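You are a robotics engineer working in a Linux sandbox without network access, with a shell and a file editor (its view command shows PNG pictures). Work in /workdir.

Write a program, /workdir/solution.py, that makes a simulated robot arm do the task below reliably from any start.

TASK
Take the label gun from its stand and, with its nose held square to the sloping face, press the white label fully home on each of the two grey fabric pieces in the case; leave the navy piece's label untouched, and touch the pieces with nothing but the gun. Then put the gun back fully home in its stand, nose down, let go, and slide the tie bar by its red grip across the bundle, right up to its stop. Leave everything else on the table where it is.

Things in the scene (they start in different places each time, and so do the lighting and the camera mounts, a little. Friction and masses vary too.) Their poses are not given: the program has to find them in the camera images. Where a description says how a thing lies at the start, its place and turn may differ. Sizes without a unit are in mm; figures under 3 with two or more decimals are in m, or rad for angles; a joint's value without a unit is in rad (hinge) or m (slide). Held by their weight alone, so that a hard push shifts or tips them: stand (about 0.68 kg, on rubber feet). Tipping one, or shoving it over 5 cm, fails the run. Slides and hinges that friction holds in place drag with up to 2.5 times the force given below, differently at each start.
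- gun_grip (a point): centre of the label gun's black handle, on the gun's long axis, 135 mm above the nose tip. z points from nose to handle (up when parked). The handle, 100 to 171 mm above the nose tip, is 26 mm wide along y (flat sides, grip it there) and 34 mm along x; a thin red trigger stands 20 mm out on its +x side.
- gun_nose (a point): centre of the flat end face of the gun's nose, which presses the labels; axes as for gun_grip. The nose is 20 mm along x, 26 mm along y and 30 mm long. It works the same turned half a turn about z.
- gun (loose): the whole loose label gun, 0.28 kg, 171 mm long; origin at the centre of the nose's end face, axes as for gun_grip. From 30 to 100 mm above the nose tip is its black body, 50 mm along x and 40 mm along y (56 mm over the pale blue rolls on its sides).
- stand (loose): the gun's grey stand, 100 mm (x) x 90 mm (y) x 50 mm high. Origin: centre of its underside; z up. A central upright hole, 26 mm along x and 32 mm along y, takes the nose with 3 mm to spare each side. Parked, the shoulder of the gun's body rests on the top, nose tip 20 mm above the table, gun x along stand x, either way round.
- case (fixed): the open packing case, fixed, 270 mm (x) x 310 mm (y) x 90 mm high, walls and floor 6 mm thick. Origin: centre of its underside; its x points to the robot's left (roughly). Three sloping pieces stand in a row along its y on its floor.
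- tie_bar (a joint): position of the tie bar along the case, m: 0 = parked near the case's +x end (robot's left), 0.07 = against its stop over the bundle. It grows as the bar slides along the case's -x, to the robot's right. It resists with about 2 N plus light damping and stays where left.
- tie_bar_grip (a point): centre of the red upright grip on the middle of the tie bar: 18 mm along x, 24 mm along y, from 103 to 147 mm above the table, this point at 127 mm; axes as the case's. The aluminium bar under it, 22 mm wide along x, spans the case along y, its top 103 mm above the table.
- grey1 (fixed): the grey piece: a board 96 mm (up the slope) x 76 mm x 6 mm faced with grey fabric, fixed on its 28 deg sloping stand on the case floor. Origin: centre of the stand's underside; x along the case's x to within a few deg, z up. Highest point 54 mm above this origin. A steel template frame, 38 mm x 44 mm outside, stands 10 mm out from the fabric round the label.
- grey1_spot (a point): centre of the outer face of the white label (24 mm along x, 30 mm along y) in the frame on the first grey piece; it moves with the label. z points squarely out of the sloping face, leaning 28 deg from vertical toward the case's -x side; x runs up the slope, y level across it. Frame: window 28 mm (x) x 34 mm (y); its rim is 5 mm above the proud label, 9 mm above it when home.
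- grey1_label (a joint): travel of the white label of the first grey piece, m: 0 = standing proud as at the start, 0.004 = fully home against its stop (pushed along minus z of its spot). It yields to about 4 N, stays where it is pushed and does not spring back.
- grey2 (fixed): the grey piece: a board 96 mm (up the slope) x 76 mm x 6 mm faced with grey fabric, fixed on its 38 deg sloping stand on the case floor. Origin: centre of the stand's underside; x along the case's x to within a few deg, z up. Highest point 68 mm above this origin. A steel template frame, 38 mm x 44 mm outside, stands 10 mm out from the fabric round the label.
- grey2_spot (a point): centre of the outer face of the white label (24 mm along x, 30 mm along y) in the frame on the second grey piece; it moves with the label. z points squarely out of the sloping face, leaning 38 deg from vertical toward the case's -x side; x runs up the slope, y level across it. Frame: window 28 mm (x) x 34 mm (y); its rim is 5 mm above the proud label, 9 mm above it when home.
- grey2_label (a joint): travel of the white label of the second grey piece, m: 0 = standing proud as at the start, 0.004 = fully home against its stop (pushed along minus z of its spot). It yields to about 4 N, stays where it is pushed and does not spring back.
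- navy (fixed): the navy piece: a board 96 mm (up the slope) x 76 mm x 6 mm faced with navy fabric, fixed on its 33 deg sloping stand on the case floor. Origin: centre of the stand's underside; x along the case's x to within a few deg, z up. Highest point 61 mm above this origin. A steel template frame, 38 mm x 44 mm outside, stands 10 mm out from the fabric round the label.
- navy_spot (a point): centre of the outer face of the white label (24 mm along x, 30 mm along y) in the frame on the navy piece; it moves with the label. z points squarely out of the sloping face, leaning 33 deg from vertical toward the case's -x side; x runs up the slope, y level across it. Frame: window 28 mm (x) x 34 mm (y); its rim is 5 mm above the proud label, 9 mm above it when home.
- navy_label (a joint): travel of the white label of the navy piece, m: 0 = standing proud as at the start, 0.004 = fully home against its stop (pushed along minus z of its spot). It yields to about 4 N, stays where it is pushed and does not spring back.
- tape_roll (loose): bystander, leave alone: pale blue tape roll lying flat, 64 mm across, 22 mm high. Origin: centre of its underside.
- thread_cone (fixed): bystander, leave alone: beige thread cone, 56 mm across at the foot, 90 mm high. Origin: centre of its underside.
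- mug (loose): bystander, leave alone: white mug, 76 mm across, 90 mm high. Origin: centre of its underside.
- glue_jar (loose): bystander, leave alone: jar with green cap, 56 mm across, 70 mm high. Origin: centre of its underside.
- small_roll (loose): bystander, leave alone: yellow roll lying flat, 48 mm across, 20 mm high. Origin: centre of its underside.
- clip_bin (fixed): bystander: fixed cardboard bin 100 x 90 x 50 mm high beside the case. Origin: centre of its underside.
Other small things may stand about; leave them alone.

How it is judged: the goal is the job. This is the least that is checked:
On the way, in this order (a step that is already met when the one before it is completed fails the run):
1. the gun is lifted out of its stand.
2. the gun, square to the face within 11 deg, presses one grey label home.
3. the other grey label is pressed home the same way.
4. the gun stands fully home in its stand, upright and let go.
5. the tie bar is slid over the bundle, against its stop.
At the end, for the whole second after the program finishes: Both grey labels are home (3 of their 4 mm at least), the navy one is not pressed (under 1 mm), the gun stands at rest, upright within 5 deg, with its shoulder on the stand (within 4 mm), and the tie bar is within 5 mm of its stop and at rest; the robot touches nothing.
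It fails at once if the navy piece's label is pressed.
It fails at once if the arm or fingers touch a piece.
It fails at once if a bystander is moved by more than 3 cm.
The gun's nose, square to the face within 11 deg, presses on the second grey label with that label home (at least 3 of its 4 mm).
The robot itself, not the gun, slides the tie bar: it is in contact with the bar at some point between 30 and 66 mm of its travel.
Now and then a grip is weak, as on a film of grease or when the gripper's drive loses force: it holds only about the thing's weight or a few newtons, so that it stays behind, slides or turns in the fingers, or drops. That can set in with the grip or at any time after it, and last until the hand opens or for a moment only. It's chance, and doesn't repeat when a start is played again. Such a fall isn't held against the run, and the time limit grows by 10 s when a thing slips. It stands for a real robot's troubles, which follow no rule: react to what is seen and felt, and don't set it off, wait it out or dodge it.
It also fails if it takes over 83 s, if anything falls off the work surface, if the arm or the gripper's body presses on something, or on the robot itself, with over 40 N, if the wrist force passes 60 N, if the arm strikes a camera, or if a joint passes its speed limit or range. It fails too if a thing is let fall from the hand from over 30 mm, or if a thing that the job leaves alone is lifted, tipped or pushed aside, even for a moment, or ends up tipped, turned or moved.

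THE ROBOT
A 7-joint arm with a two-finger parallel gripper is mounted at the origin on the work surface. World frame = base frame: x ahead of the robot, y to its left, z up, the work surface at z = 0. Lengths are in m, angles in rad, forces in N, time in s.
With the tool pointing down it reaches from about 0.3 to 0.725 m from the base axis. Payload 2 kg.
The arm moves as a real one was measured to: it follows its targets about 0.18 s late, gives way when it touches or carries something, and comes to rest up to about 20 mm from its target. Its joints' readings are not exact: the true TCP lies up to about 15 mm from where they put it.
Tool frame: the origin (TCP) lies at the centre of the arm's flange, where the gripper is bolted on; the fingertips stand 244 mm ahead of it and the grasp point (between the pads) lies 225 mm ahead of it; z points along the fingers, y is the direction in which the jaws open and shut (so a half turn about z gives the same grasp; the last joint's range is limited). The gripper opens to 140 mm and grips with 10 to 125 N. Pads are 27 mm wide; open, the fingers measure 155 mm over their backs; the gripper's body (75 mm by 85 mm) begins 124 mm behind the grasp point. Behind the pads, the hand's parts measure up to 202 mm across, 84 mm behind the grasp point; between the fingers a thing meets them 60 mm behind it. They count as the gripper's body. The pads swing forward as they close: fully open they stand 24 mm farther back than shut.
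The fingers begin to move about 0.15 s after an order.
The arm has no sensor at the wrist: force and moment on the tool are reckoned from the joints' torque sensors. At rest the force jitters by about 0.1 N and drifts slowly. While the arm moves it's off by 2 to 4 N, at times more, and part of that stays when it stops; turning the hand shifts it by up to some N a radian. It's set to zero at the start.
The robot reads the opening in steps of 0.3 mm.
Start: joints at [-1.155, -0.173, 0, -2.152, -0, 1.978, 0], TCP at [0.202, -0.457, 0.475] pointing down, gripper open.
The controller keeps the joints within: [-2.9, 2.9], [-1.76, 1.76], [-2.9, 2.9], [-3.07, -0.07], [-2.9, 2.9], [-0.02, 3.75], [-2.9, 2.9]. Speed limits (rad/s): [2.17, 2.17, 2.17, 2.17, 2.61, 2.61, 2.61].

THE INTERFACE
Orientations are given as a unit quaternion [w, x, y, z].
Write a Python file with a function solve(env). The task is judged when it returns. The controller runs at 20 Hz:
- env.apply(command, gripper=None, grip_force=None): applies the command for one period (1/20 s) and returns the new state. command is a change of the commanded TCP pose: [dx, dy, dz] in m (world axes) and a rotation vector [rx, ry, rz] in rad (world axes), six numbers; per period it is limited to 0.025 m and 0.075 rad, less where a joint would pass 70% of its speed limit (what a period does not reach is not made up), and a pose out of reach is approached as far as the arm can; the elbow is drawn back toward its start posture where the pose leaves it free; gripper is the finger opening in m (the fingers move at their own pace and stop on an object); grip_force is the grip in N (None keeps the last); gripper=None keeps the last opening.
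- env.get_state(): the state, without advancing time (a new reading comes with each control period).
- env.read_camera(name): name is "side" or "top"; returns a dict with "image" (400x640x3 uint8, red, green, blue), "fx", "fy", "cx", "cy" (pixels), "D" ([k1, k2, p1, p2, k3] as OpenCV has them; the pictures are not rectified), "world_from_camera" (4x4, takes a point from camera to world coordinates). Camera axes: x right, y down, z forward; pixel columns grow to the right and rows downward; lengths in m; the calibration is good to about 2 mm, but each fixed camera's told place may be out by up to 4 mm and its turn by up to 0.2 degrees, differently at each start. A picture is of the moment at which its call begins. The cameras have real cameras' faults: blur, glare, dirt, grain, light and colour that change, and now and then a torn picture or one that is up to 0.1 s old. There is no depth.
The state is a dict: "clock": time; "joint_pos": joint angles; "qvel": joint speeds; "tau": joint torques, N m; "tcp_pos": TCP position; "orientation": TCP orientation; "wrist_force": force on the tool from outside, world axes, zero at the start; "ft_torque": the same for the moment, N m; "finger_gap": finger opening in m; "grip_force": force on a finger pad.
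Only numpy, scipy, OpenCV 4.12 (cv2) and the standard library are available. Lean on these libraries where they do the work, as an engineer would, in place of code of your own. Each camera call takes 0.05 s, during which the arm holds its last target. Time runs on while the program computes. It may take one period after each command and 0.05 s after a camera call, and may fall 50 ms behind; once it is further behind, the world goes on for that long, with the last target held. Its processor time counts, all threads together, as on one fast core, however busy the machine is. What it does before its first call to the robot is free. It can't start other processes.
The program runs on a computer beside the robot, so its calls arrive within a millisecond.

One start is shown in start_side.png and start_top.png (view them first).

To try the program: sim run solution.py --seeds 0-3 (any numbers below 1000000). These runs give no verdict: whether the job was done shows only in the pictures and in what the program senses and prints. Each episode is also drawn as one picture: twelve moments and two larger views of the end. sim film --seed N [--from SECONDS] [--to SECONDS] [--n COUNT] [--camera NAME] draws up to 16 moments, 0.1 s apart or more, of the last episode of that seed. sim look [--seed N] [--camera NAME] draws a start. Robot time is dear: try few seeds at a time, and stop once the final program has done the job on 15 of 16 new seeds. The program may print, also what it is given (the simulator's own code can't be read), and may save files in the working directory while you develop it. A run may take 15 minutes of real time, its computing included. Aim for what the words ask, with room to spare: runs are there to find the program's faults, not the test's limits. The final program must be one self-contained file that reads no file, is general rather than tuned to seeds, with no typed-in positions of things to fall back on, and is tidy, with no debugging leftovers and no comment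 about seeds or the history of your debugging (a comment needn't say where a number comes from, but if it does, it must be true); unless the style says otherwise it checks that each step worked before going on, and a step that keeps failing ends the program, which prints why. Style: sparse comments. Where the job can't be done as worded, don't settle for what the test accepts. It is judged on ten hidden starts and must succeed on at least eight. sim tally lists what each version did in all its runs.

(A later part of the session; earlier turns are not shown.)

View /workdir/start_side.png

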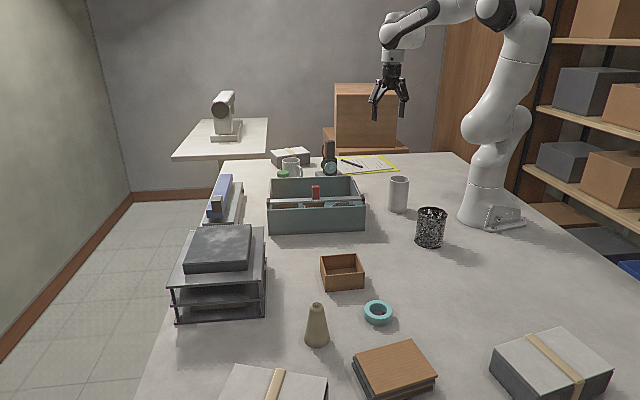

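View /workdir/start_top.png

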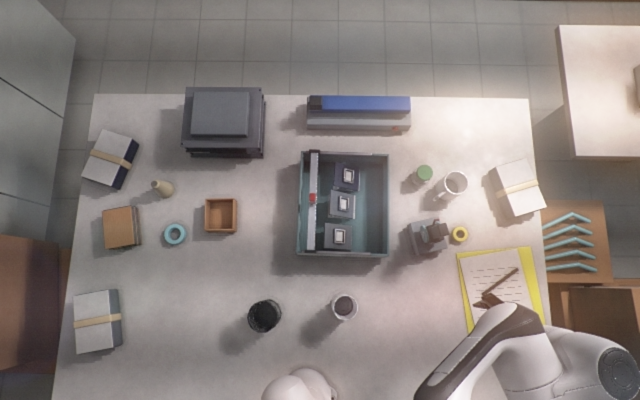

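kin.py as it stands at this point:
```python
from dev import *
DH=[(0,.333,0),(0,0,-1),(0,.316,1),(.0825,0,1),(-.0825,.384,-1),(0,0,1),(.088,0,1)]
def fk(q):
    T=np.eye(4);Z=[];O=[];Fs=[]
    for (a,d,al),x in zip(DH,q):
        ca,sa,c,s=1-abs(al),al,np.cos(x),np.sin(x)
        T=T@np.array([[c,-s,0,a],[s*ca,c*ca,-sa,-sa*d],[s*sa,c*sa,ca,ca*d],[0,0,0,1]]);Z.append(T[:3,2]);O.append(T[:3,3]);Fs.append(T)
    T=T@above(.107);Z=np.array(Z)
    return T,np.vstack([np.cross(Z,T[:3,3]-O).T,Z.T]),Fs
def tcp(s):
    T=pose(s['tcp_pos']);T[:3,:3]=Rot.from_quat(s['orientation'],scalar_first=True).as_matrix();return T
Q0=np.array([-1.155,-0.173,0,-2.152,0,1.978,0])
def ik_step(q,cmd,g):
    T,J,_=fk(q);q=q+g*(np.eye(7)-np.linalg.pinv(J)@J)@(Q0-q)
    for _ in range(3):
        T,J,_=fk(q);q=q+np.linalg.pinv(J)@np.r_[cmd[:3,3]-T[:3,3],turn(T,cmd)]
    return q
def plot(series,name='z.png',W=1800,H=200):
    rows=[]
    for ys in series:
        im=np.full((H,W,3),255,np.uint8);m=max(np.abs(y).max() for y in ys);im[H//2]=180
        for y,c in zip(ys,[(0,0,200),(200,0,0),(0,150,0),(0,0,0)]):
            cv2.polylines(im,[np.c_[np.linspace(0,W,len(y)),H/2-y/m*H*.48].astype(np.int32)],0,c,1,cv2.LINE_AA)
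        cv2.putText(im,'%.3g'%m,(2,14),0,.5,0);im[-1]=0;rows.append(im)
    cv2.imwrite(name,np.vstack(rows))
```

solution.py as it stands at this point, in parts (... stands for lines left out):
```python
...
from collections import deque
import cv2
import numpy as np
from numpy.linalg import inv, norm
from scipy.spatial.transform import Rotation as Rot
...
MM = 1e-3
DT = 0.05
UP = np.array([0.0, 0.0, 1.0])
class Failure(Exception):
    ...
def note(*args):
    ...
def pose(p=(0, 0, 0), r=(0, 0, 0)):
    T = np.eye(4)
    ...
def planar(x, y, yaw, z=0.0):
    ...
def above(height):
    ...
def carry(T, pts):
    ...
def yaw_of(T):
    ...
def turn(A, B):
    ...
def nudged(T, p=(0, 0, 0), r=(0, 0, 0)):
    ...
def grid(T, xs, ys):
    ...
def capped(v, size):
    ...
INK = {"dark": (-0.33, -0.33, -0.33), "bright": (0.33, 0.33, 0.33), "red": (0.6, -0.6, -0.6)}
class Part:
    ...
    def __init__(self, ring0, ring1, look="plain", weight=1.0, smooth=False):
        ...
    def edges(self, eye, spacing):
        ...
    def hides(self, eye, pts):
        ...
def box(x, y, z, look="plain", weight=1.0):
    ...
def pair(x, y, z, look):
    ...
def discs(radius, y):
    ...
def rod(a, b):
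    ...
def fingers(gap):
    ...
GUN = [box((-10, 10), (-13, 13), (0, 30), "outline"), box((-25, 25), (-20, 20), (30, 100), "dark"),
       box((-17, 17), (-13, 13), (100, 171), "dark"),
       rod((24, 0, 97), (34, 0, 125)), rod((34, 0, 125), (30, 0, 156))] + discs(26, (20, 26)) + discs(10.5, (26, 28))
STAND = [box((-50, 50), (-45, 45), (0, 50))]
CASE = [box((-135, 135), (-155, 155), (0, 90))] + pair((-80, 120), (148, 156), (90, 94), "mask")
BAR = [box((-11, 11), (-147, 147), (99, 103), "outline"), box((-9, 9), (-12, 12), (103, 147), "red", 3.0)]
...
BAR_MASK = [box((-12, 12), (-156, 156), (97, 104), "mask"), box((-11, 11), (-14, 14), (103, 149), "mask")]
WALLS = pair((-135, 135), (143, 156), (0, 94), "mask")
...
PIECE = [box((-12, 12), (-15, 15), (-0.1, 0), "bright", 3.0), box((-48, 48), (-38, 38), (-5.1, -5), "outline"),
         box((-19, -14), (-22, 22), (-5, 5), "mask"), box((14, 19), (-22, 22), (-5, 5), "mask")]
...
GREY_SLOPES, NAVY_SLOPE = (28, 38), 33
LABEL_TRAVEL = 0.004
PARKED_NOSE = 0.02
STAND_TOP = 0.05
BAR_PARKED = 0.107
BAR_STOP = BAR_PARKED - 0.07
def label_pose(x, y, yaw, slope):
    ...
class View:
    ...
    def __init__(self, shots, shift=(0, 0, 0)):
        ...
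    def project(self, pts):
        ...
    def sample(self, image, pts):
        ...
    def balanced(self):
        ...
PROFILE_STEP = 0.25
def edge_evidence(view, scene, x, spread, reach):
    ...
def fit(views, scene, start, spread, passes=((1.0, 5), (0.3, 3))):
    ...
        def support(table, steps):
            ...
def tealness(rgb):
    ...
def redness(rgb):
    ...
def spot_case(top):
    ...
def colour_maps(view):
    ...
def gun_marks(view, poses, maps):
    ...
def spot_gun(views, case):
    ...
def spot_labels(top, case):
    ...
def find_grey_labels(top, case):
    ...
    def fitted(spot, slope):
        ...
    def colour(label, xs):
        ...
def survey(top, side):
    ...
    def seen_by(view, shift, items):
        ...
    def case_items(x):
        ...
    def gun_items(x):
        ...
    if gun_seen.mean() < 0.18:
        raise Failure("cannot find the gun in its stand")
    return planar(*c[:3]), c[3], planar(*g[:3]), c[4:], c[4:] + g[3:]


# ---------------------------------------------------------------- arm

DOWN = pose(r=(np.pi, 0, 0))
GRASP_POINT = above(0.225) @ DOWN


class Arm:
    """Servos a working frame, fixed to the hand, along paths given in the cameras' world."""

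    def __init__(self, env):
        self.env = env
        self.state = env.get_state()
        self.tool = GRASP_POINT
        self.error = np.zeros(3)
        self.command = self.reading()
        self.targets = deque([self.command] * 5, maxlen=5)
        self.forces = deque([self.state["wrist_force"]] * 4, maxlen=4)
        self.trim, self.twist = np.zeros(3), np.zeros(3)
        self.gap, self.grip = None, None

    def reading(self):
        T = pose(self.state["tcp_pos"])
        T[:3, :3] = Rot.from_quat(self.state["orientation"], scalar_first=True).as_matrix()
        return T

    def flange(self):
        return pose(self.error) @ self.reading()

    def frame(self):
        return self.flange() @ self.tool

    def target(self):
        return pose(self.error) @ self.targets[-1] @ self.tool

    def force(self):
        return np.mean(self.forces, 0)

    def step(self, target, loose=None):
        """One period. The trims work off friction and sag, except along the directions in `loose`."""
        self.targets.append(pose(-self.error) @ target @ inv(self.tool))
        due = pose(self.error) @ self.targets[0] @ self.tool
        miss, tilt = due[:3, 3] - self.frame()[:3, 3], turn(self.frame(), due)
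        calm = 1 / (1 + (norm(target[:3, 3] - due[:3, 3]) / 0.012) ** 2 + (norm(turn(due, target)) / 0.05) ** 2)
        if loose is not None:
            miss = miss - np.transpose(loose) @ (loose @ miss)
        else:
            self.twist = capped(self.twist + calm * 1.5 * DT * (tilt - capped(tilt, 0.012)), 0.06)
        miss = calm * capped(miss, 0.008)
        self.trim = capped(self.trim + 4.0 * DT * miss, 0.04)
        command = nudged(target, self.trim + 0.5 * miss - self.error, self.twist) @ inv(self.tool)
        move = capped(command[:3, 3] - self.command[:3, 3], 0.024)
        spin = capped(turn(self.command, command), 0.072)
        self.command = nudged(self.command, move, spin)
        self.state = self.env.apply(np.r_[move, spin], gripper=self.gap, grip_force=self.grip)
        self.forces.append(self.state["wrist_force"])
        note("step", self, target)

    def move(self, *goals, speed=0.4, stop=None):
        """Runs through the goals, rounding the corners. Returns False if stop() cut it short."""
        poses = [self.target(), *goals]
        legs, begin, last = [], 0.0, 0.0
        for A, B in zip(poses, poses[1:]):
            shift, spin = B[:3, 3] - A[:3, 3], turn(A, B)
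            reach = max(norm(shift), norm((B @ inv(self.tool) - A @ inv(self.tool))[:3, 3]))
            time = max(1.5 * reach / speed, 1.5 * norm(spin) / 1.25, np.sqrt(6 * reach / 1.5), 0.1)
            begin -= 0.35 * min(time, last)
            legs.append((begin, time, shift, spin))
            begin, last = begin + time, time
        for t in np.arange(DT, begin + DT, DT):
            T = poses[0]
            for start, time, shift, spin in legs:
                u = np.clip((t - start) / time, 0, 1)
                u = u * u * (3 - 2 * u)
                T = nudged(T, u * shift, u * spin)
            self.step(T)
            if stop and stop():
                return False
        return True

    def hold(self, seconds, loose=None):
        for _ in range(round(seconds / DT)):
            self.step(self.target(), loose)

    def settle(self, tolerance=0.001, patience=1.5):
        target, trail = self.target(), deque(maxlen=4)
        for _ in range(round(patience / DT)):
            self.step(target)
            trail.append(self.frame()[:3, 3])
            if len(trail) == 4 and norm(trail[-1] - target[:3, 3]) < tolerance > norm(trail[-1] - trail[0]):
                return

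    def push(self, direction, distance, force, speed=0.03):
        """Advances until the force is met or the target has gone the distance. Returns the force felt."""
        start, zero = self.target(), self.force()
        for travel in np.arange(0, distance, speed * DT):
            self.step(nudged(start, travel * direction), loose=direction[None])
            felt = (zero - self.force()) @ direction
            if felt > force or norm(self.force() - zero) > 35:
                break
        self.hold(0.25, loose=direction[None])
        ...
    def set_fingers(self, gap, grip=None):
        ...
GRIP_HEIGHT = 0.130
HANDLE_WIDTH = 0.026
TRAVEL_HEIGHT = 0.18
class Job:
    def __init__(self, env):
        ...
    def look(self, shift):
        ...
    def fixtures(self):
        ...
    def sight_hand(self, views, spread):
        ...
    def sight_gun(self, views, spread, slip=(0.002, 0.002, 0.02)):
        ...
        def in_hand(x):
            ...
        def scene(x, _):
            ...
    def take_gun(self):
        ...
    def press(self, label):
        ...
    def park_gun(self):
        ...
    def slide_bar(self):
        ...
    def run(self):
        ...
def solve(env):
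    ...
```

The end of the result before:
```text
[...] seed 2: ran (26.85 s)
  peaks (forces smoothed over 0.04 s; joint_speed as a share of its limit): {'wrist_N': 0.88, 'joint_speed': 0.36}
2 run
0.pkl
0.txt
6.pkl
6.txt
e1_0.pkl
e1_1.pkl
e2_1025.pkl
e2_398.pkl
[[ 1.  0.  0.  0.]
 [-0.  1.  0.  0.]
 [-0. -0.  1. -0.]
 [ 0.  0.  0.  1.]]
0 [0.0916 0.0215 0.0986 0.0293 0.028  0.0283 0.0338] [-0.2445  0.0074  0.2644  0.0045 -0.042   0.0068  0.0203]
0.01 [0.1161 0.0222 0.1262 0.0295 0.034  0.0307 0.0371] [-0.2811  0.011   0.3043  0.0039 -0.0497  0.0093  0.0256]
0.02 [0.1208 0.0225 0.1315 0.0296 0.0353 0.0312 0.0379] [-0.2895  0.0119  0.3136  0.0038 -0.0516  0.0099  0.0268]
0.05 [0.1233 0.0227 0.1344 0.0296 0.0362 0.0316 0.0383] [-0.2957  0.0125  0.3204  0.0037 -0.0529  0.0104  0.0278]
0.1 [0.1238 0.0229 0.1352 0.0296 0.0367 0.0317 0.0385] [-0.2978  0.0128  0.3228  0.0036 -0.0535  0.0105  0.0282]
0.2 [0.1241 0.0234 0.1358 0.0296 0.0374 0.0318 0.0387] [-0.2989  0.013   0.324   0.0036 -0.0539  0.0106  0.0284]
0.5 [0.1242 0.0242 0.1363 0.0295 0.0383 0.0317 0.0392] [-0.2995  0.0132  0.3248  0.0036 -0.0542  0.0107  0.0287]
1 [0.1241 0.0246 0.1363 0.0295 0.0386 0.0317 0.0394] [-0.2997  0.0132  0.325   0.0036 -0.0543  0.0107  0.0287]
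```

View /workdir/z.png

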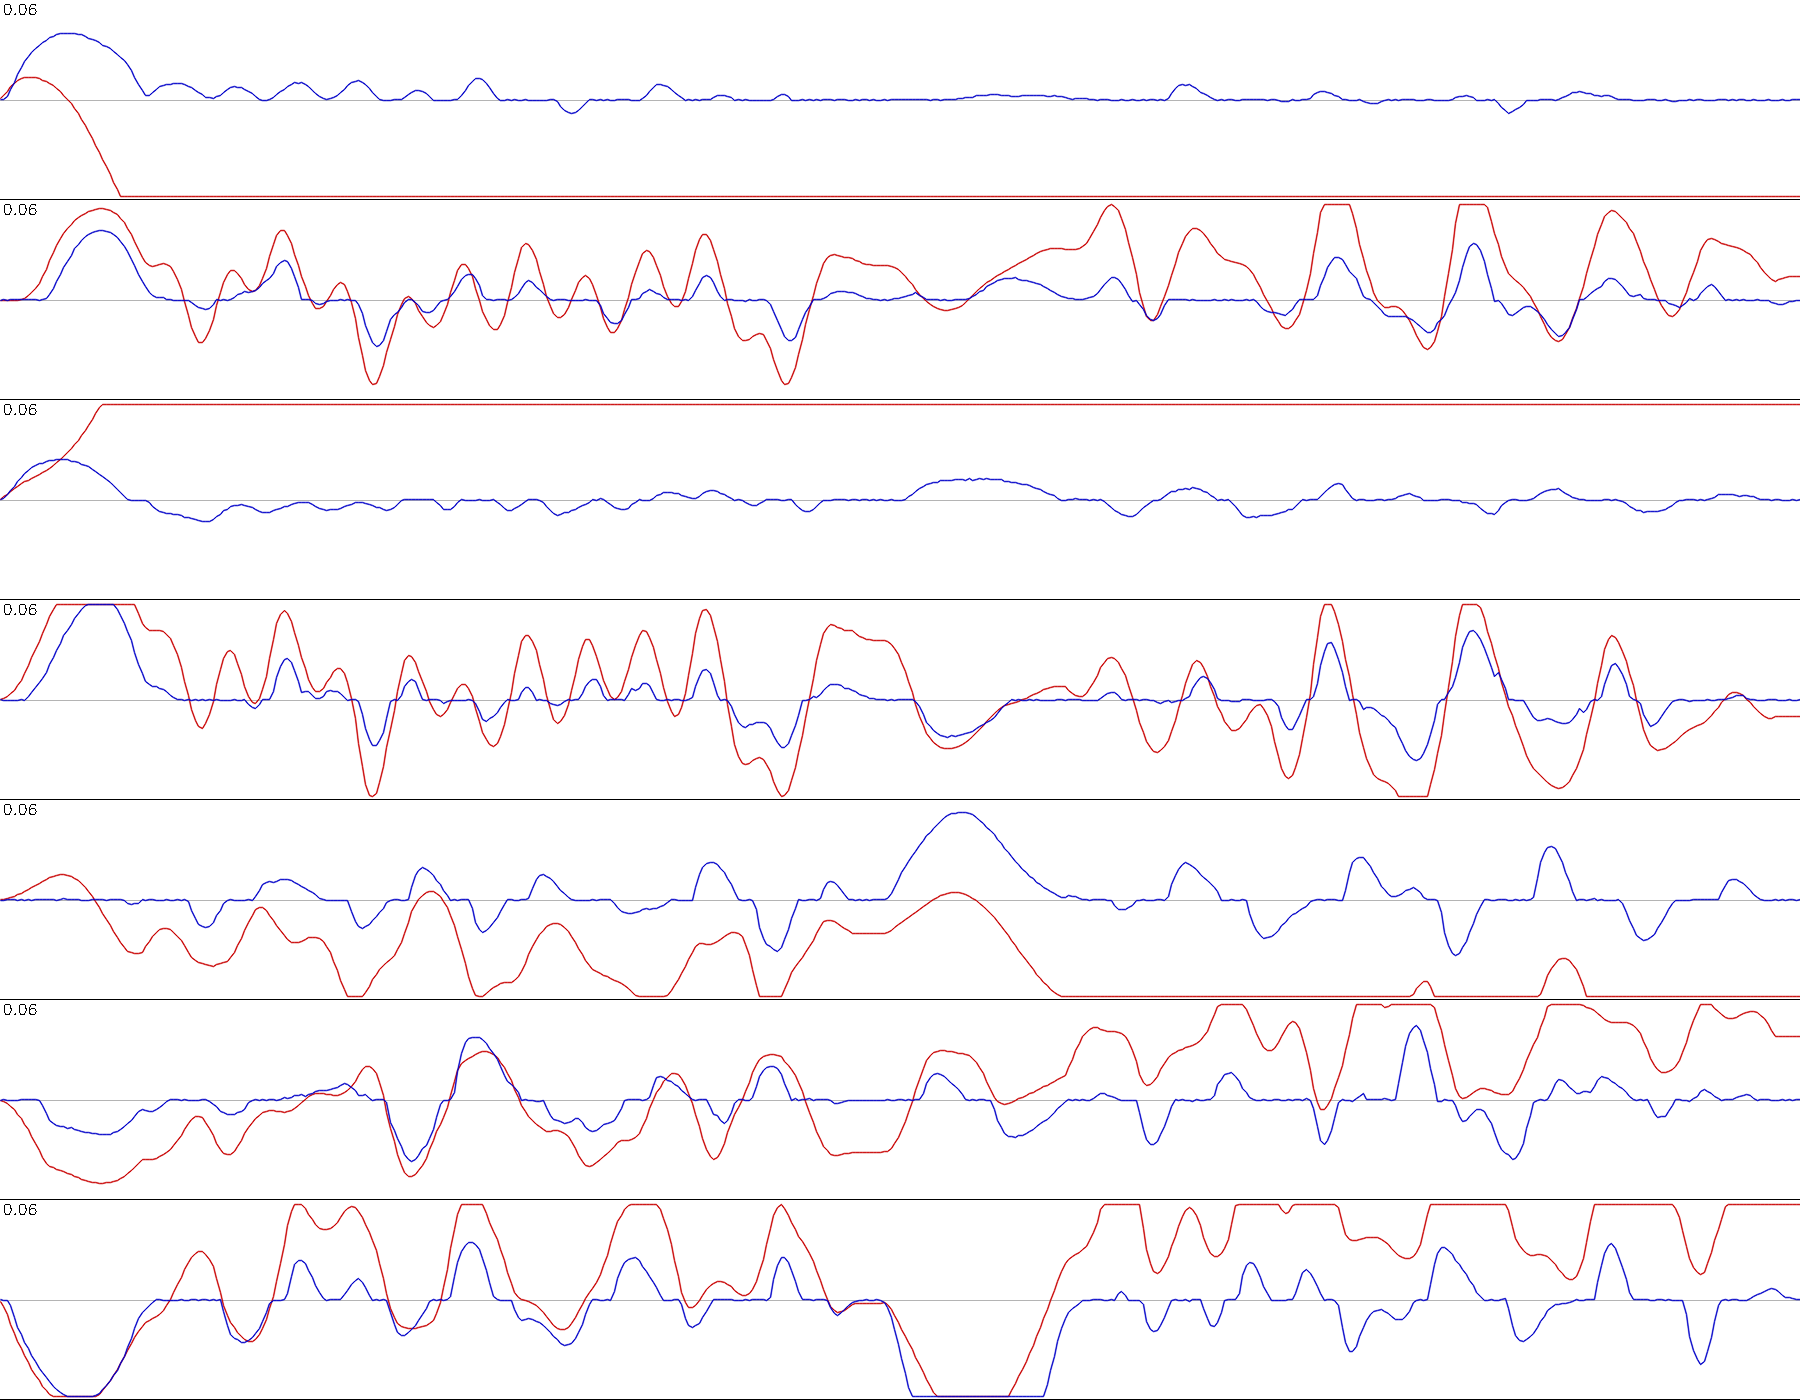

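```bash
cd /workdir; cat > id2.py <<'E'
from kin import *
import glob
def ik3(q,cmd,g):
    T,J,_=fk(q);n=np.linalg.svd(J)[2][-1];q=q-g*n*n[2]*q[2]
    for _ in range(3):
        T,J,_=fk(q);q=q+np.linalg.pinv(J)@np.r_[cmd[:3,3]-T[:3,3],turn(T,cmd)]
    return q
def data(f,g):
    LOG=pickle.load(open(f,'rb'))
    if isinstance(LOG,tuple): LOG=LOG[0]
    q=np.array([s['joint_pos'] for _,s in LOG]);v=np.array([s['qvel'] for _,s in LOG]);qc=[Q0]
    for c,_ in LOG: qc.append(ik3(qc[-1],c,g))
    return LOG,q,v,np.array(qc[1:])
if __name__=='__main__':
  for f in sorted(glob.glob('logs/e2_*'))[:1]+['logs/e1_1.pkl']:
    for g in (0,.02,.05,.1,.2,.5,1):
        LOG,q,v,qc=data(f,g);e=qc[:-3]-q[3:];print(g,e.std(0),e.mean(0))
    print(q[::25][:,[0,2]].T)
E
python3 id2.py
```

```text
0 [0.0916 0.0215 0.0986 0.0293 0.028  0.0283 0.0338] [-0.2445  0.0074  0.2644  0.0045 -0.042   0.0068  0.0203]
0.02 [0.0411 0.0214 0.044  0.0286 0.017  0.0197 0.0263] [ 0.006  -0.0027 -0.006   0.0073  0.0004 -0.0068 -0.0087]
0.05 [0.0374 0.0213 0.0409 0.0286 0.0167 0.0193 0.0256] [ 0.0511 -0.003  -0.0543  0.0076  0.007  -0.0083 -0.013 ]
0.1 [0.0409 0.0213 0.0444 0.0286 0.0168 0.0192 0.0256] [ 0.0673 -0.0031 -0.0715  0.0077  0.0091 -0.0088 -0.0145]
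0.2 [0.0456 0.0212 0.0489 0.0286 0.017  0.0192 0.0258] [ 0.0755 -0.0031 -0.0802  0.0078  0.01   -0.009  -0.0151]
0.5 [0.049  0.0212 0.0519 0.0286 0.0175 0.0192 0.0261] [ 0.0805 -0.0031 -0.0854  0.0078  0.0104 -0.0092 -0.0153]
1 [0.0499 0.0212 0.0525 0.0286 0.0178 0.0192 0.0263] [ 0.0823 -0.0031 -0.0872  0.0078  0.0104 -0.0092 -0.0153]
[[-1.155  -0.9346 -0.7565 -0.7072 -0.6666 -0.6316 -0.6008 -0.6169 -0.5947 -0.5859 -0.5859 -0.5847 -0.565  -0.5618 -0.5365 -0.532  -0.5301 -0.5272 -0.529  -0.5239 -0.524 ]
 [-0.      0.1432  0.188   0.1177  0.0788  0.0604  0.0391  0.0097  0.0146  0.0216  0.0088  0.0675  0.1513  0.123   0.1474  0.0985  0.1229  0.1051  0.1228  0.0941  0.1069]]
0 [0.3357 0.0965 0.3596 0.0325 0.1556 0.0356 0.1142] [-0.7232  0.0693  0.774   0.0059 -0.1125 -0.0181  0.0709]
0.02 [0.1518 0.031  0.1582 0.0324 0.0294 0.0214 0.0325] [-0.0684 -0.0017  0.073   0.0022 -0.0022 -0.0034 -0.003 ]
0.05 [0.057  0.0296 0.0596 0.0322 0.0223 0.0212 0.0281] [ 0.0093 -0.0075 -0.0097  0.0014  0.0106 -0.     -0.0114]
0.1 [0.1631 0.0325 0.1676 0.032  0.0312 0.0222 0.0334] [ 0.0283 -0.0074 -0.0293  0.0011  0.0121  0.0017 -0.012 ]
0.2 [0.2305 0.0358 0.2331 0.0319 0.0416 0.0231 0.0422] [ 0.0404 -0.0061 -0.0409  0.0009  0.0108  0.0025 -0.0105]
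0.5 [0.2738 0.0382 0.2717 0.0319 0.0549 0.024  0.0548] [ 0.0495 -0.005  -0.0492  0.0009  0.008   0.0027 -0.0077]
1 [0.2877 0.0386 0.283  0.0319 0.0619 0.0244 0.0615] [ 0.0529 -0.0047 -0.0521  0.0009  0.0064  0.0027 -0.0062]
[[-1.155  -0.8526 -0.2144  0.1334  0.315   0.4248  0.4939  0.5388  0.5706  0.5826  0.5927  0.5988  0.5342  0.307  -0.0616 -0.2705 -0.4045 -0.3454 -0.0867]
 [-0.      0.2079  0.6841  0.5149  0.326   0.2081  0.1361  0.0929  0.0663  0.0459  0.0353  0.0288 -0.0611 -0.534  -0.5097 -0.2856 -0.1625  0.0295  0.1972]]
```

```bash
cd /workdir; cat > id3.py <<'E'
from kin import *
import glob
from scipy.optimize import least_squares
LOGS=[pickle.load(open(f,'rb')) for f in sorted(glob.glob('logs/e2_*'))]+[pickle.load(open(f'logs/e1_{k}.pkl','rb'))[0] for k in (0,1)]
def ikw(q,cmd,w,it=2):
    for _ in range(it):
        T,J,_=fk(q);P=np.linalg.pinv(J);q=q+P@np.r_[cmd[:3,3]-T[:3,3],turn(T,cmd)]+(np.eye(7)-P@J)@(w*(Q0-q))/it
    T,J,_=fk(q);return q+np.linalg.pinv(J)@np.r_[cmd[:3,3]-T[:3,3],turn(T,cmd)]
def run(LOG,w):
    qc=[Q0]
    for c,_ in LOG: qc.append(ikw(qc[-1],c,w,1))
    return np.array(qc[1:])
def res(w):
    return np.concatenate([(run(L,w)[:-3]-np.array([s['joint_pos'] for _,s in L])[3:])[:,2] for L in LOGS[1:]])
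if __name__=='__main__':
    r=least_squares(res,[0,0,.04,0,0,0,0.],diff_step=None,x_scale=.01,max_nfev=8);print(r.x,r.fun.std())
    r=least_squares(lambda a:res(a[0]*np.eye(7)[2]),[.04]);print(r.x,r.fun.std());w=r.x[0]*np.eye(7)[2]
    plot([[run(L,w)[:-3,2],np.array([s['joint_pos'][2] for _,s in L])[3:]] for L in LOGS])
E
export OMP_NUM_THREADS=1 OPENBLAS_NUM_THREADS=1; time python3 id3.py
```

View /workdir/z.png

```text
[ 0.0002  0.0177  0.0325 -0.6101  0.0314  0.1783  0.0025] 0.006234678634695434
[0.0369] 0.04197656633266344

real	0m37.368s
user	0m37.066s
sys	0m0.120s
```

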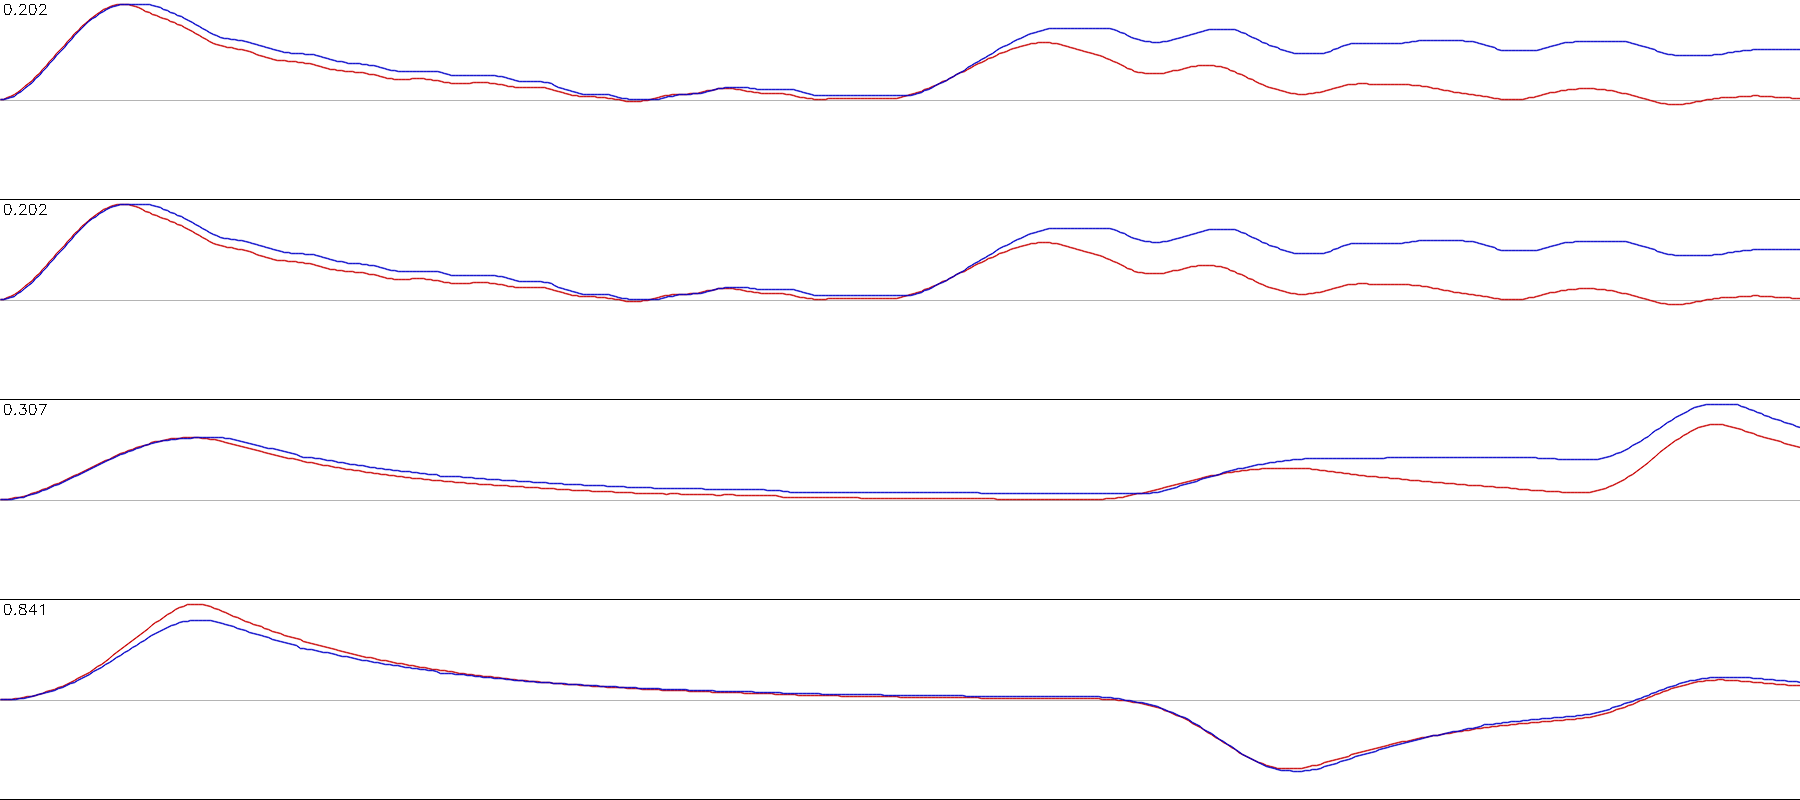

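```bash
cd /workdir; cat > id4.py <<'E'
from id3 import *
W=np.array([0,1,1,1,1,1,0])*.0325
MS=[4.97,.647,3.23,3.59,1.23,1.67,.735,1.05]
CM=[(0,0,-.05),(0,-.03,0),(.028,.039,-.067),(-.053,.104,.027),(-.012,.041,-.038),(.06,-.014,-.011),(.01,0,.062),(0,0,.19)]
IN=[.01,.02,.03,.025,.025,.004,.008,.005]
def mass(q,Fs):
    Z=np.array([F[:3,2] for F in Fs]);O=np.array([F[:3,3] for F in Fs]);M=np.zeros((7,7))
    for k in range(8):
        i=min(k,6);p=carry(Fs[i],CM[k]);m=(np.arange(7)<=i)[:,None];Jv=np.cross(Z,p-O)*m;Jw=Z*m
        M+=MS[k]*Jv@Jv.T+IN[k]*Jw@Jw.T
    return M
if __name__=='__main__':
  D=[]
  for L in LOGS:
    q=np.array([s['joint_pos'] for _,s in L]);v=np.array([s['qvel'] for _,s in L]);qc=run(L,W);t=np.array([s['clock'] for _,s in L])
    print((qc[:-3]-q[3:]).std(0),(qc[:-3]-q[3:]).mean(0))
    for i in range(4,len(L)-1):
        if t[i+1]-t[i-4]>.26: continue
        T,J,Fs=fk(q[i]);a=(v[i+1]-v[i-1])/.1;D.append((qc[i-3:i+1][::-1]-q[i],J,mass(q[i],Fs)@a,a,v[i],v[i-1],v[i+1]))
  for lag in (0,.5,1,1.5,2):
    rows=[];y=[];jj=[]
    for E,J,Ma,a,v,v0,v1 in D:
        k=int(lag);e=E[k]*(1-lag+k)+E[k+1]*(lag-k);Jv,Jw=J[:3],J[3:]
        for j in range(7):
            if min(abs(v[j]),abs(v0[j]),abs(v1[j]))>.012 and v0[j]*v1[j]>0:
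                I=np.eye(7)[j]
                rows.append(np.r_[I*e[j],-I*v[j],-I*np.sign(v[j]),I,(Jv.T@Jv@e)[j],(Jw.T@Jw@e)[j],-(Jv.T@Jv@v)[j],-(Jw.T@Jw@v)[j]]);y.append(Ma[j]+.1*a[j]);jj.append(j)
    A=np.array(rows);y=np.array(y);jj=np.array(jj)
    # scale fixed by the measured contact stiffness: solve with Kx held
    for Kx in (400,):
        B=np.c_[np.delete(A,28,1),-y];x=np.linalg.lstsq(B,-Kx*A[:,28],rcond=None)[0];r=B@x+Kx*A[:,28]
        print(lag,'Kq',x[:7].round(0),'D',x[7:14].round(1),'f',x[14:21].round(2),'b',x[21:28].round(2),'Kr,Dx,Dr,M',x[28:].round(1),'res',[round(r[jj==j].std(),2) for j in range(7)])
E
export OMP_NUM_THREADS=1 OPENBLAS_NUM_THREADS=1; time python3 id4.py
```

```text
[0.0064 0.0213 0.0062 0.0287 0.0161 0.0204 0.0266] [ 0.0035 -0.0026 -0.0029  0.007  -0.001  -0.0052 -0.0077]
[0.0064 0.0213 0.0062 0.0287 0.0161 0.0204 0.0266] [ 0.0035 -0.0026 -0.0029  0.0069 -0.001  -0.0052 -0.0077]
[0.0102 0.0189 0.0122 0.0279 0.0155 0.022  0.022 ] [ 0.0061 -0.0059 -0.0071 -0.0008  0.0066  0.0016 -0.0184]
[0.0148 0.0303 0.018  0.0321 0.0198 0.0206 0.0278] [ 0.0008 -0.0061  0.      0.0016  0.0071 -0.0008 -0.0089]
0 Kq [ 4. 12. -6.  8. 19. 19.  7.] D [ 0.9  3.5 -0.9  2.6  3.   2.7  1.3] f [0.16 0.7  0.08 0.59 0.43 0.38 0.29] b [ 0.1   1.2  -0.05 -0.85  0.07 -0.06  0.01] Kr,Dx,Dr,M [ 6.6 67.2  1.3  1.4] res [np.float64(0.22), np.float64(0.39), np.float64(0.28), np.float64(0.25), np.float64(0.09), np.float64(0.12), np.float64(0.03)]
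0.5 Kq [ 5. 14. -5. 11. 20. 19.  8.] D [ 0.5  3.6 -1.   3.   2.6  2.3  1.2] f [0.2  0.77 0.11 0.68 0.46 0.4  0.33] b [ 0.09  1.22 -0.04 -0.86  0.08 -0.06  0.01] Kr,Dx,Dr,M [ 7.3 58.   1.3  1.2] res [np.float64(0.19), np.float64(0.31), np.float64(0.26), np.float64(0.2), np.float64(0.08), np.float64(0.11), np.float64(0.03)]
1 Kq [ 5. 15. -4. 14. 17. 19.  8.] D [ 0.2  3.6 -1.1  3.3  1.7  1.9  1. ] f [0.24 0.84 0.14 0.77 0.44 0.41 0.34] b [ 0.09  1.24 -0.03 -0.87  0.07 -0.06  0.01] Kr,Dx,Dr,M [ 7.6 48.8  1.2  1. ] res [np.float64(0.18), np.float64(0.25), np.float64(0.25), np.float64(0.17), np.float64(0.09), np.float64(0.11), np.float64(0.04)]
1.5 Kq [ 4. 16. -4. 16. 11. 19.  5.] D [-0.2  3.5 -1.1  3.2  0.7  1.4  0.5] f [0.25 0.9  0.16 0.83 0.33 0.42 0.27] b [ 0.08  1.26 -0.03 -0.88  0.05 -0.06  0.01] Kr,Dx,Dr,M [ 7.5 39.4  0.9  0.8] res [np.float64(0.18), np.float64(0.23), np.float64(0.24), np.float64(0.16), np.float64(0.09), np.float64(0.11), np.float64(0.05)]
2 Kq [ 4. 18. -3. 17.  5. 19.  1.] D [-0.5  3.3 -1.3  2.8  0.   1.   0. ] f [0.26 0.95 0.18 0.85 0.2  0.41 0.15] b [ 0.07  1.27 -0.03 -0.88  0.02 -0.05  0.01] Kr,Dx,Dr,M [ 7.  30.   0.6  0.6] res [np.float64(0.2), np.float64(0.24), np.float64(0.24), np.float64(0.18), np.float64(0.09), np.float64(0.11), np.float64(0.05)]

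real	0m2.880s
user	0m2.722s
sys	0m0.098s
```

```bash
cd /workdir; cat > asim.py <<'E'
from kin import *
W=np.array([0,1,1,1,1,1,0])*.0325
MS=np.array([4.97,.647,3.23,3.59,1.23,1.67,.735,1.05])
CM=np.array([(0,0,-.05),(0,-.03,0),(.028,.039,-.067),(-.053,.104,.027),(-.012,.041,-.038),(.06,-.014,-.011),(.01,0,.062),(0,0,.19)])
IN=np.array([.01,.02,.03,.025,.025,.004,.008,.005]);IDX=[0,1,2,3,4,5,6,6];MK=(np.arange(7)[None]<=np.array(IDX)[:,None])[...,None]
def mass(Fs):
    F=np.array(Fs);Z,O=F[:,:3,2],F[:,:3,3];p=np.einsum('kij,kj->ki',F[IDX,:3,:3],CM)+O[IDX]
    Jv=np.cross(Z[None],p[:,None]-O[None])*MK;Jw=Z[None]*MK
    return np.einsum('k,kia,kja->ij',MS,Jv,Jv)+np.einsum('k,kia,kja->ij',IN,Jw,Jw)+.1*np.eye(7)
P0=dict(Kq=np.array([20,15,25,14,17,19,8.]),D=np.array([2,3.5,2.5,3.2,1.8,1.9,1.]),f=np.array([.45,.84,.45,.77,.44,.41,.34]),b=np.array([.05,1.24,0,-.87,.07,-.06,.01]),X=np.array([400,7.6,48,1.2]),lag=np.array([.025]))
class Sim:
    def __init__(s,P=P0,q=Q0,load=0):
        s.P=P;s.q=np.array(q,float);s.v=np.zeros(7);s.qc=s.q.copy();s.cmd=fk(s.q)[0];s.t=0;s.hist=[s.qc]*3;s.fr=np.zeros(7);s.load=load;s.rng=np.random.default_rng(0)
    def get_state(s):
        T=fk(s.q)[0]
        return dict(clock=s.t,joint_pos=s.q.copy(),qvel=s.v+s.rng.normal(0,.002,7),tcp_pos=T[:3,3],orientation=Rot.from_matrix(T[:3,:3]).as_quat(scalar_first=True),wrist_force=np.zeros(3),finger_gap=.026,grip_force=60)
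    def apply(s,d,gripper=None,grip_force=None):
        s.cmd=nudged(s.cmd,d[:3],d[3:]);q=s.qc
        for it in range(2):
            T,J,_=fk(q);Pi=J.T@inv(J@J.T);q=q+Pi@np.r_[s.cmd[:3,3]-T[:3,3],cv2.Rodrigues(s.cmd[:3,:3]@T[:3,:3].T)[0][:,0]]+(it==0)*(np.eye(7)-Pi@J)@(W*(Q0-q))
        s.qc=q;s.hist=s.hist[1:]+[q];s.run();return s.get_state()
    def run(s):
        P=s.P;T,J,Fs=fk(s.q);X=P['X'];h=.01
        K=np.diag(P['Kq'])+J.T@(np.repeat(X[:2],3)[:,None]*J);D=np.diag(P['D'])+J.T@(np.repeat(X[2:],3)[:,None]*J)
        M=mass(Fs);A=inv(M+h*D);F=np.array([0,0,-s.load]);b=P['b']+J.T@np.r_[F,np.cross(T[:3,2]*.29,F)];lim=P['f']*h;H=np.array(s.hist);dg=np.diag(A)
        for k in range(5):
            u=np.clip(1+(k+.5)/5-P['lag'][0]/.05+.5,0,2);i=min(int(u),1);qc=H[i]+(u-i)*(H[i+1]-H[i])
            v=A@(M@s.v+h*(K@(qc-s.q)+b)+s.fr)
            for _ in range(4):
                for j in range(7):
                    n=min(max(s.fr[j]-v[j]/dg[j],-lim[j]),lim[j]);v+=A[j]*(n-s.fr[j]);s.fr[j]=n
            s.v=v;s.q=s.q+h*v
        s.t+=.05
def replay(L,P):
    e=Sim(P);out=[];t=L[0][1]['clock']-.05
    for c,s in L:
        for _ in range(max(0,round((s['clock']-t)/.05)-1)): e.hist=e.hist[1:]+[e.qc];e.run()
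        t=s['clock'];e.apply(np.r_[c[:3,3]-e.cmd[:3,3],turn(e.cmd,c)]);out.append(e.q)
    return np.array(out)
E
cat > id5.py <<'E'
from asim import *
import glob
from multiprocessing import Pool
LOGS=[pickle.load(open('logs/e2_398.pkl','rb')),pickle.load(open('logs/e1_1.pkl','rb'))[0]]
keys=list(P0);x0=np.concatenate([P0[k] for k in keys]);sc=np.maximum(np.abs(x0)*.4,0);sc[21:28]=.3;sc[28]=1
def un(x): return dict(zip(keys,np.split(x,np.cumsum([len(P0[k]) for k in keys])[:-1])))
def res(z):
    P=un(x0+z*sc);r=[]
    for L in LOGS:
        for q,(_,s) in zip(replay(L,P),L):
            T,J,_=fk(q);d=J@(q-s['joint_pos']);r.append(np.r_[d[:3],d[3:]*.3,(q-s['joint_pos'])[2]*.03])
    return np.r_[np.concatenate(r)*1000,z*3]
if __name__=='__main__':
  z=np.zeros(len(x0))
  with Pool(4) as p:
    for it in range(5):
        R=p.map(res,[z]+[z+d for d in np.eye(len(z))*.05]);J=(np.array(R[1:])-R[0]).T/.05;print(R[0].std(),flush=True)
        z=z-np.linalg.solve(J.T@J+20*np.eye(len(z)),J.T@R[0])
  print(res(z).std(),un(x0+z*sc));pickle.dump(un(x0+z*sc),open('P.pkl','wb'))
E
export OMP_NUM_THREADS=1 OPENBLAS_NUM_THREADS=1; time python3 id5.py
```

```text
2.957723604726717
0.7024328113301219
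0.6761605688529563
0.6744413059964597
0.673636070700851
0.6738478043592703 {'Kq': array([24.4457, 21.4289, 37.4666, 19.7049, 20.2911, 20.594 , 11.9894]), 'D': array([3.0868, 4.9116, 3.8958, 4.892 , 1.811 , 2.1096, 1.5242]), 'f': array([0.5185, 1.0359, 0.5655, 0.8118, 0.611 , 0.4753, 0.524 ]), 'b': array([ 0.0176,  1.2963,  0.067 , -0.9119,  0.0681, -0.0646, -0.0041]), 'X': array([399.8553,  12.5999,  48.3298,   1.9308]), 'lag': array([0.0742])}

real	0m52.471s
user	3m12.020s
sys	0m0.206s
```

```bash
cd /workdir; python3 - <<'E'
s=open('solution.py').read()
a=s.index('DOWN = pose');b=s.index('    def move(self, *goals')
s=s[:a]+'''DOWN = pose(r=(np.pi, 0, 0))
GRASP_POINT = above(0.225) @ DOWN
LINKS = ((0, 0.333, 0), (0, 0, -1), (0, 0.316, 1), (0.0825, 0, 1), (-0.0825, 0.384, -1), (0, 0, 1), (0.088, 0, 1))
# Fitted to recorded motions of this arm.
JOINT_STIFFNESS = np.array([24, 21, 37, 20, 20, 21, 12])
HAND_STIFFNESS = np.array([400, 400, 400, 12.6, 12.6, 12.6])
JOINT_FRICTION = np.array([0.52, 1.04, 0.57, 0.81, 0.61, 0.48, 0.52])
JOINT_SAG = np.array([0, 1.3, 0, -0.9, 0, 0, 0])
POSTURE_PULL = np.array([0, 1, 1, 1, 1, 1, 0]) * 0.65
G = dict(kp=0.5, ki=3.0, alpha=0.8, k=4.0, v0=0.01, kr=1.0, kir=1.0, lead=0.0, lag=3.5, sm=0.5, pred=0.0, calm=0.012, dead=0.008)


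def jacobian(q, point):
    """Maps joint speeds to the velocity of a point on the hand and the hand's spin."""
    T, frames = np.eye(4), []
    for (a, d, twist), c, s in zip(LINKS, np.cos(q), np.sin(q)):
        flat = 1 - abs(twist)
        T = T @ [[c, -s, 0, a], [s * flat, c * flat, -twist, -twist * d], [s * twist, c * twist, flat, flat * d],
                 [0, 0, 0, 1]]
        frames.append(T)
    axes, origins = np.array(frames)[:, :3, 2], np.array(frames)[:, :3, 3]
    return np.vstack([np.cross(axes, point - origins).T, axes.T])


class Arm:
    """Servos a working frame, fixed to the hand, along paths given in the cameras' world."""

    def __init__(self, env):
        self.env = env
        self.state = env.get_state()
        self.posture = self.state["joint_pos"]
        self.tool = GRASP_POINT
        self.error = np.zeros(3)
        self.command = self.reading()
        self.targets = deque([self.command] * 6, maxlen=6)
        self.forces = deque([self.state["wrist_force"]] * 4, maxlen=4)
        self.trim, self.twist, self.breakaway = np.zeros(3), np.zeros(3), np.zeros(7)
        self.gap, self.grip = None, None

    def reading(self):
        T = pose(self.state["tcp_pos"])
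        T[:3, :3] = Rot.from_quat(self.state["orientation"], scalar_first=True).as_matrix()
        return T

    def flange(self):
        return pose(self.error) @ self.reading()

    def frame(self):
        return self.flange() @ self.tool

    def target(self, ago=0):
        return pose(self.error) @ self.targets[-1 - ago] @ self.tool

    def force(self):
        return np.mean(self.forces, 0)

    def step(self, target, loose=None):
        """One period. Misses are worked off, except along the directions in `loose`."""
        last = self.target()
        self.targets.append(pose(-self.error) @ target @ inv(self.tool))
        i = int(G["lag"]); A, B = self.target(i), self.target(i + 1); u = G["lag"] - i
        due, frame, q = nudged(A, u * (B - A)[:3, 3], u * turn(A, B)), self.frame(), self.state["joint_pos"]
        J = jacobian(q, frame[:3, 3] - self.error)
        speed = np.r_[(target - last)[:3, 3], turn(last, target)] / DT
        miss, tilt = (due - frame)[:3, 3], turn(frame, due)
        tilt = tilt - capped(tilt, G["dead"])
        soon = miss + G["pred"] * ((A - B)[:3, 3] / DT - J[:3] @ self.state["qvel"])
        if loose is not None:
            miss, soon, tilt = miss - loose.T @ (loose @ miss), soon - loose.T @ (loose @ soon), 0 * tilt
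        calm = 1 / (1 + (norm((target - due)[:3, 3]) / G["calm"]) ** 2 + (norm(turn(due, target)) / 0.05) ** 2)
        self.trim = capped(self.trim + G["ki"] * DT * calm * capped(miss, 0.006), 0.03)
        self.twist = capped(self.twist + G["kir"] * DT * calm * tilt, 0.05)

        # Each joint is given most of the torque that its friction takes, the way it has to go.
        solve_for = np.linalg.pinv(J)
        drift = POSTURE_PULL * (self.posture - q)
        wanted = solve_for @ (speed + np.r_[G["k"] * soon, G["kr"] * tilt] - J @ drift) + drift
        self.breakaway += G["sm"] * (G["alpha"] * JOINT_FRICTION * np.tanh(wanted / G["v0"]) - self.breakaway)
        at_flange = jacobian(q, self.state["tcp_pos"])
        stiffness = np.diag(JOINT_STIFFNESS) + at_flange.T * HAND_STIFFNESS @ at_flange
        lead = np.linalg.lstsq(stiffness @ solve_for, self.breakaway - JOINT_SAG, rcond=None)[0] + G["lead"] * speed

        shift = self.trim + G["kp"] * calm * capped(soon, 0.008) + lead[:3] - self.error
        command = nudged(target, shift, self.twist + lead[3:]) @ inv(self.tool)
        move = capped((command - self.command)[:3, 3], 0.024)
        spin = capped(turn(self.command, command), 0.072)
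        self.command = nudged(self.command, move, spin)
        self.state = self.env.apply(np.r_[move, spin], gripper=self.gap, grip_force=self.grip)
        self.forces.append(self.state["wrist_force"])
        note("step", self, target)

'''+s[b:]
open('solution.py','w').write(s)
E
cat > tune.py <<'E'
from asim import *
from multiprocessing import Pool
PF=pickle.load(open('P.pkl','rb'))
def scen(args):
    G,k=args;S.G.update(G);r=np.random.default_rng(k)
    P=dict(PF);P['f']=PF['f']*r.uniform(.85,1.15,7);P['b']=PF['b']+r.normal(0,.1,7)*[0,2,0,1,0,.3,0]
    side=1 if k%4<2 else -1
    stand=planar(r.uniform(.43,.6),side*r.uniform(.26,.4),r.uniform(-.3,.3),.05)
    lab=label_pose(r.uniform(.44,.69),r.uniform(-.1,.08),1.57+r.uniform(-.2,.2),r.choice([28,38]))
    A,B=(stand,lab) if k%2 else (lab,stand)
    tool=GRASP_POINT@above(-.13);T0=nudged(A,.13*UP)@inv(tool)
    q=Q0.copy();Ts=fk(q)[0]
    for u in np.r_[np.linspace(0,1,30),np.ones(40)]:
        c=nudged(Ts,u*(T0-Ts)[:3,3],u*turn(Ts,T0));T,J,_=fk(q);Pi=np.linalg.pinv(J);q=q+Pi@np.r_[(c-T)[:3,3],turn(T,c)]+(np.eye(7)-Pi@J)@(3*W*(Q0-q))
    e=Sim(P,q,load=2.75);arm=Arm(e);arm.posture=Q0;arm.tool=tool;tr=[]
    S.note=lambda tag,*a:tr.append((inv(B)@arm.frame()))
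    arm.hold(.5);h=B@above(.03);arm.move(nudged(h,(.18-h[2,3])*UP),h);arm.hold(.6)
    over=max(0,.03-min(t[2,3] for t in tr[-20:]));settle=norm(tr[-1][:3,3]-tr[-4][:3,3])
    p0=arm.frame()[:3,3]
    for _ in range(7): e.hist=e.hist[1:]+[e.qc];e.run()
    arm.state=e.get_state();creep=norm(arm.frame()[:3,3]-p0)
    arm.error=r.normal(0,.004,3);tr.clear()
    start=arm.target();z0=(inv(B)@start)[2,3];off=(inv(B)@start)[:2,3]
    for t in np.arange(DT,2.2,DT):
        u=min(1,t/.4);arm.step(B@pose((*(off*(1-u*u*(3-2*u))),z0-.022*t)),loose=None)
    p=np.array([t[:3,3] for t in tr]);m=(p[:,2]<.009)&(p[:,2]>-.004)
    lat=np.abs(p[m,:2]).max() if m.any() else .01;ang=norm(turn(np.eye(4),tr[-1]))
    late=p[-20:,:2].std(0).max()
    return np.array([lat,over,settle,creep,late,ang])*1000
def cost(R): return np.sqrt((R[:,0]**2).mean())+.1*R[:,1].mean()+.2*R[:,2].mean()+.3*R[:,3].mean()+.01*R[:,5].mean()
if __name__=='__main__':
  with Pool(4) as p:
    def ev(G,n=16,o=0): return np.array(p.map(scen,[(G,k+o) for k in range(n)]))
    G=dict(S.G);R=ev({**G,'alpha':0,'ki':4});print('noFF',R.mean(0),R.max(0));R=ev(G);best=cost(R);print(R.mean(0),R.max(0),flush=True)
    rng=np.random.default_rng(0);t=time.time()
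    while time.time()-t<420:
        H=dict(G)
        for k in rng.choice(list(G),3,replace=False):
            if k in('lead','pred'): H[k]=max(0,H[k]+rng.normal(0,.04))
            elif k=='lag': H[k]=np.clip(H[k]+rng.normal(0,.6),1,4.9)
            elif k in('alpha','sm'): H[k]=np.clip(H[k]+rng.normal(0,.15),.05,1)
            else: H[k]*=np.exp(rng.normal(0,.4))
        R=ev(H);c=cost(R)
        if c<best: best,G=c,H;print(round(c,3),R.mean(0),R.max(0)[0],flush=True)
    print({k:round(float(v),4) for k,v in G.items()});R=ev(G,40,100);print(R.mean(0),R.max(0))
E
export OMP_NUM_THREADS=1 OPENBLAS_NUM_THREADS=1; time python3 tune.py
```

```text
noFF [0.7365 6.0183 4.3417 3.0625 0.2132 9.8814] [ 2.13   11.143   7.3259  5.7197  0.7086 13.6887]
[  1.1467  25.4366  65.4691  89.083   22.9984 188.3314] [  10.      305.3839  989.2818 1396.0862  365.6777 2860.5452]
2.669 [ 0.5192  6.4847  3.5972  2.0249  0.1361 10.8599] 1.1190039426792753
2.599 [ 0.5606  6.1546  3.6549  1.7131  0.1425 10.8738] 1.230730864351881
2.594 [ 0.5079  6.3123  3.7254  1.6695  0.139  11.7893] 1.3191221972735923
2.447 [ 0.4951  5.6612  3.5287  1.66    0.1312 11.8621] 1.0819484081618924
1.752 [ 0.6017  2.5339  2.1428  0.8836  0.186  14.1712] 1.0879454637460206
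1.678 [ 0.6007  2.232   1.8933  0.7737  0.1554 14.5991] 1.1844838933342539
1.651 [ 0.5969  2.0057  1.78    0.8202  0.1472 14.9899] 1.1454356307399882
1.621 [ 0.565   2.8066  1.3626  0.9214  0.1344 14.7024] 1.1953003794432093
1.589 [ 0.5269  2.9161  1.2245  1.0006  0.1332 14.4382] 1.2204181019763727
1.524 [ 0.5367  1.8542  1.4104  1.0294  0.1744 14.6135] 1.0094976458700777
1.447 [ 0.5038  2.0641  1.2244  0.9839  0.1609 12.1845] 0.9969062000125817
1.324 [ 0.4862  1.9016  1.0195  0.8795  0.1374 11.0304] 0.9151220591324116
1.311 [ 0.4527  1.5258  1.0722  0.9641  0.1314 10.803 ] 1.1962992906077163
1.294 [ 0.4746  1.1697  1.1085  0.945   0.1511 11.2424] 1.1283448781735927
1.278 [ 0.4567  1.1604  1.0736  0.9435  0.1436 11.2601] 1.177574262894443
1.272 [ 0.457   1.1822  1.059   1.0215  0.1421 11.2143] 0.9427920785177735
1.268 [ 0.4805  1.1591  1.1062  0.9181  0.148  11.0732] 0.995989808317943
1.23 [ 0.4638  0.7155  1.2259  0.8993  0.1468 10.7382] 0.9797349420113122
1.209 [ 0.4502  0.6277  1.1767  0.8925  0.1472 11.6019] 1.045542413744105
1.199 [ 0.4803  1.0806  0.8332  0.9246  0.155  11.4788] 1.0035362699357675
1.192 [ 0.4474  1.0464  0.914   0.8687  0.1318 11.6577] 1.073102118763103
1.15 [ 0.4529  1.2161  0.7786  0.7696  0.1431 11.6255] 1.0579900792423436
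1.143 [ 0.4509  1.1069  0.7645  0.8028  0.1388 11.7516] 0.984262475827391
1.141 [ 0.4544  1.0192  0.8004  0.8055  0.1389 11.6104] 0.9762615385819906
1.125 [ 0.4383  1.01    0.8225  0.8116  0.1359 10.5799] 0.9710274087421089
1.1 [ 0.4459  0.9093  0.7621  0.8413  0.1476 10.8019] 0.8709174880160431
1.05 [ 0.4265  0.4243  0.8841  0.8066  0.1416 10.2806] 0.8881801965611169
1.025 [0.4424 0.3605 0.8025 0.7753 0.145  9.9117] 0.9381395535213999
1.018 [0.4038 0.4462 0.7758 0.9293 0.1625 8.9385] 0.9116134566519163
1.0 [0.3997 0.931  0.629  0.7914 0.1535 9.1174] 0.9520545151474602
0.986 [0.429  0.6225 0.752  0.6682 0.1648 9.6532] 0.9638644963099186
{'kp': 0.5414, 'ki': 4.6117, 'alpha': 0.772, 'k': 5.3511, 'v0': 0.0128, 'kr': 1.7714, 'kir': 0.2751, 'lead': 0.0357, 'lag': 4.5035, 'sm': 0.559, 'pred': 0.1043, 'calm': 0.0283, 'dead': 0.0028}
[0.3889 0.8961 0.7998 0.9584 0.1478 9.3023] [ 0.8888  3.5738  2.314   2.927   0.2714 13.8289]

real	7m5.993s
user	27m28.679s
sys	0m1.450s
```

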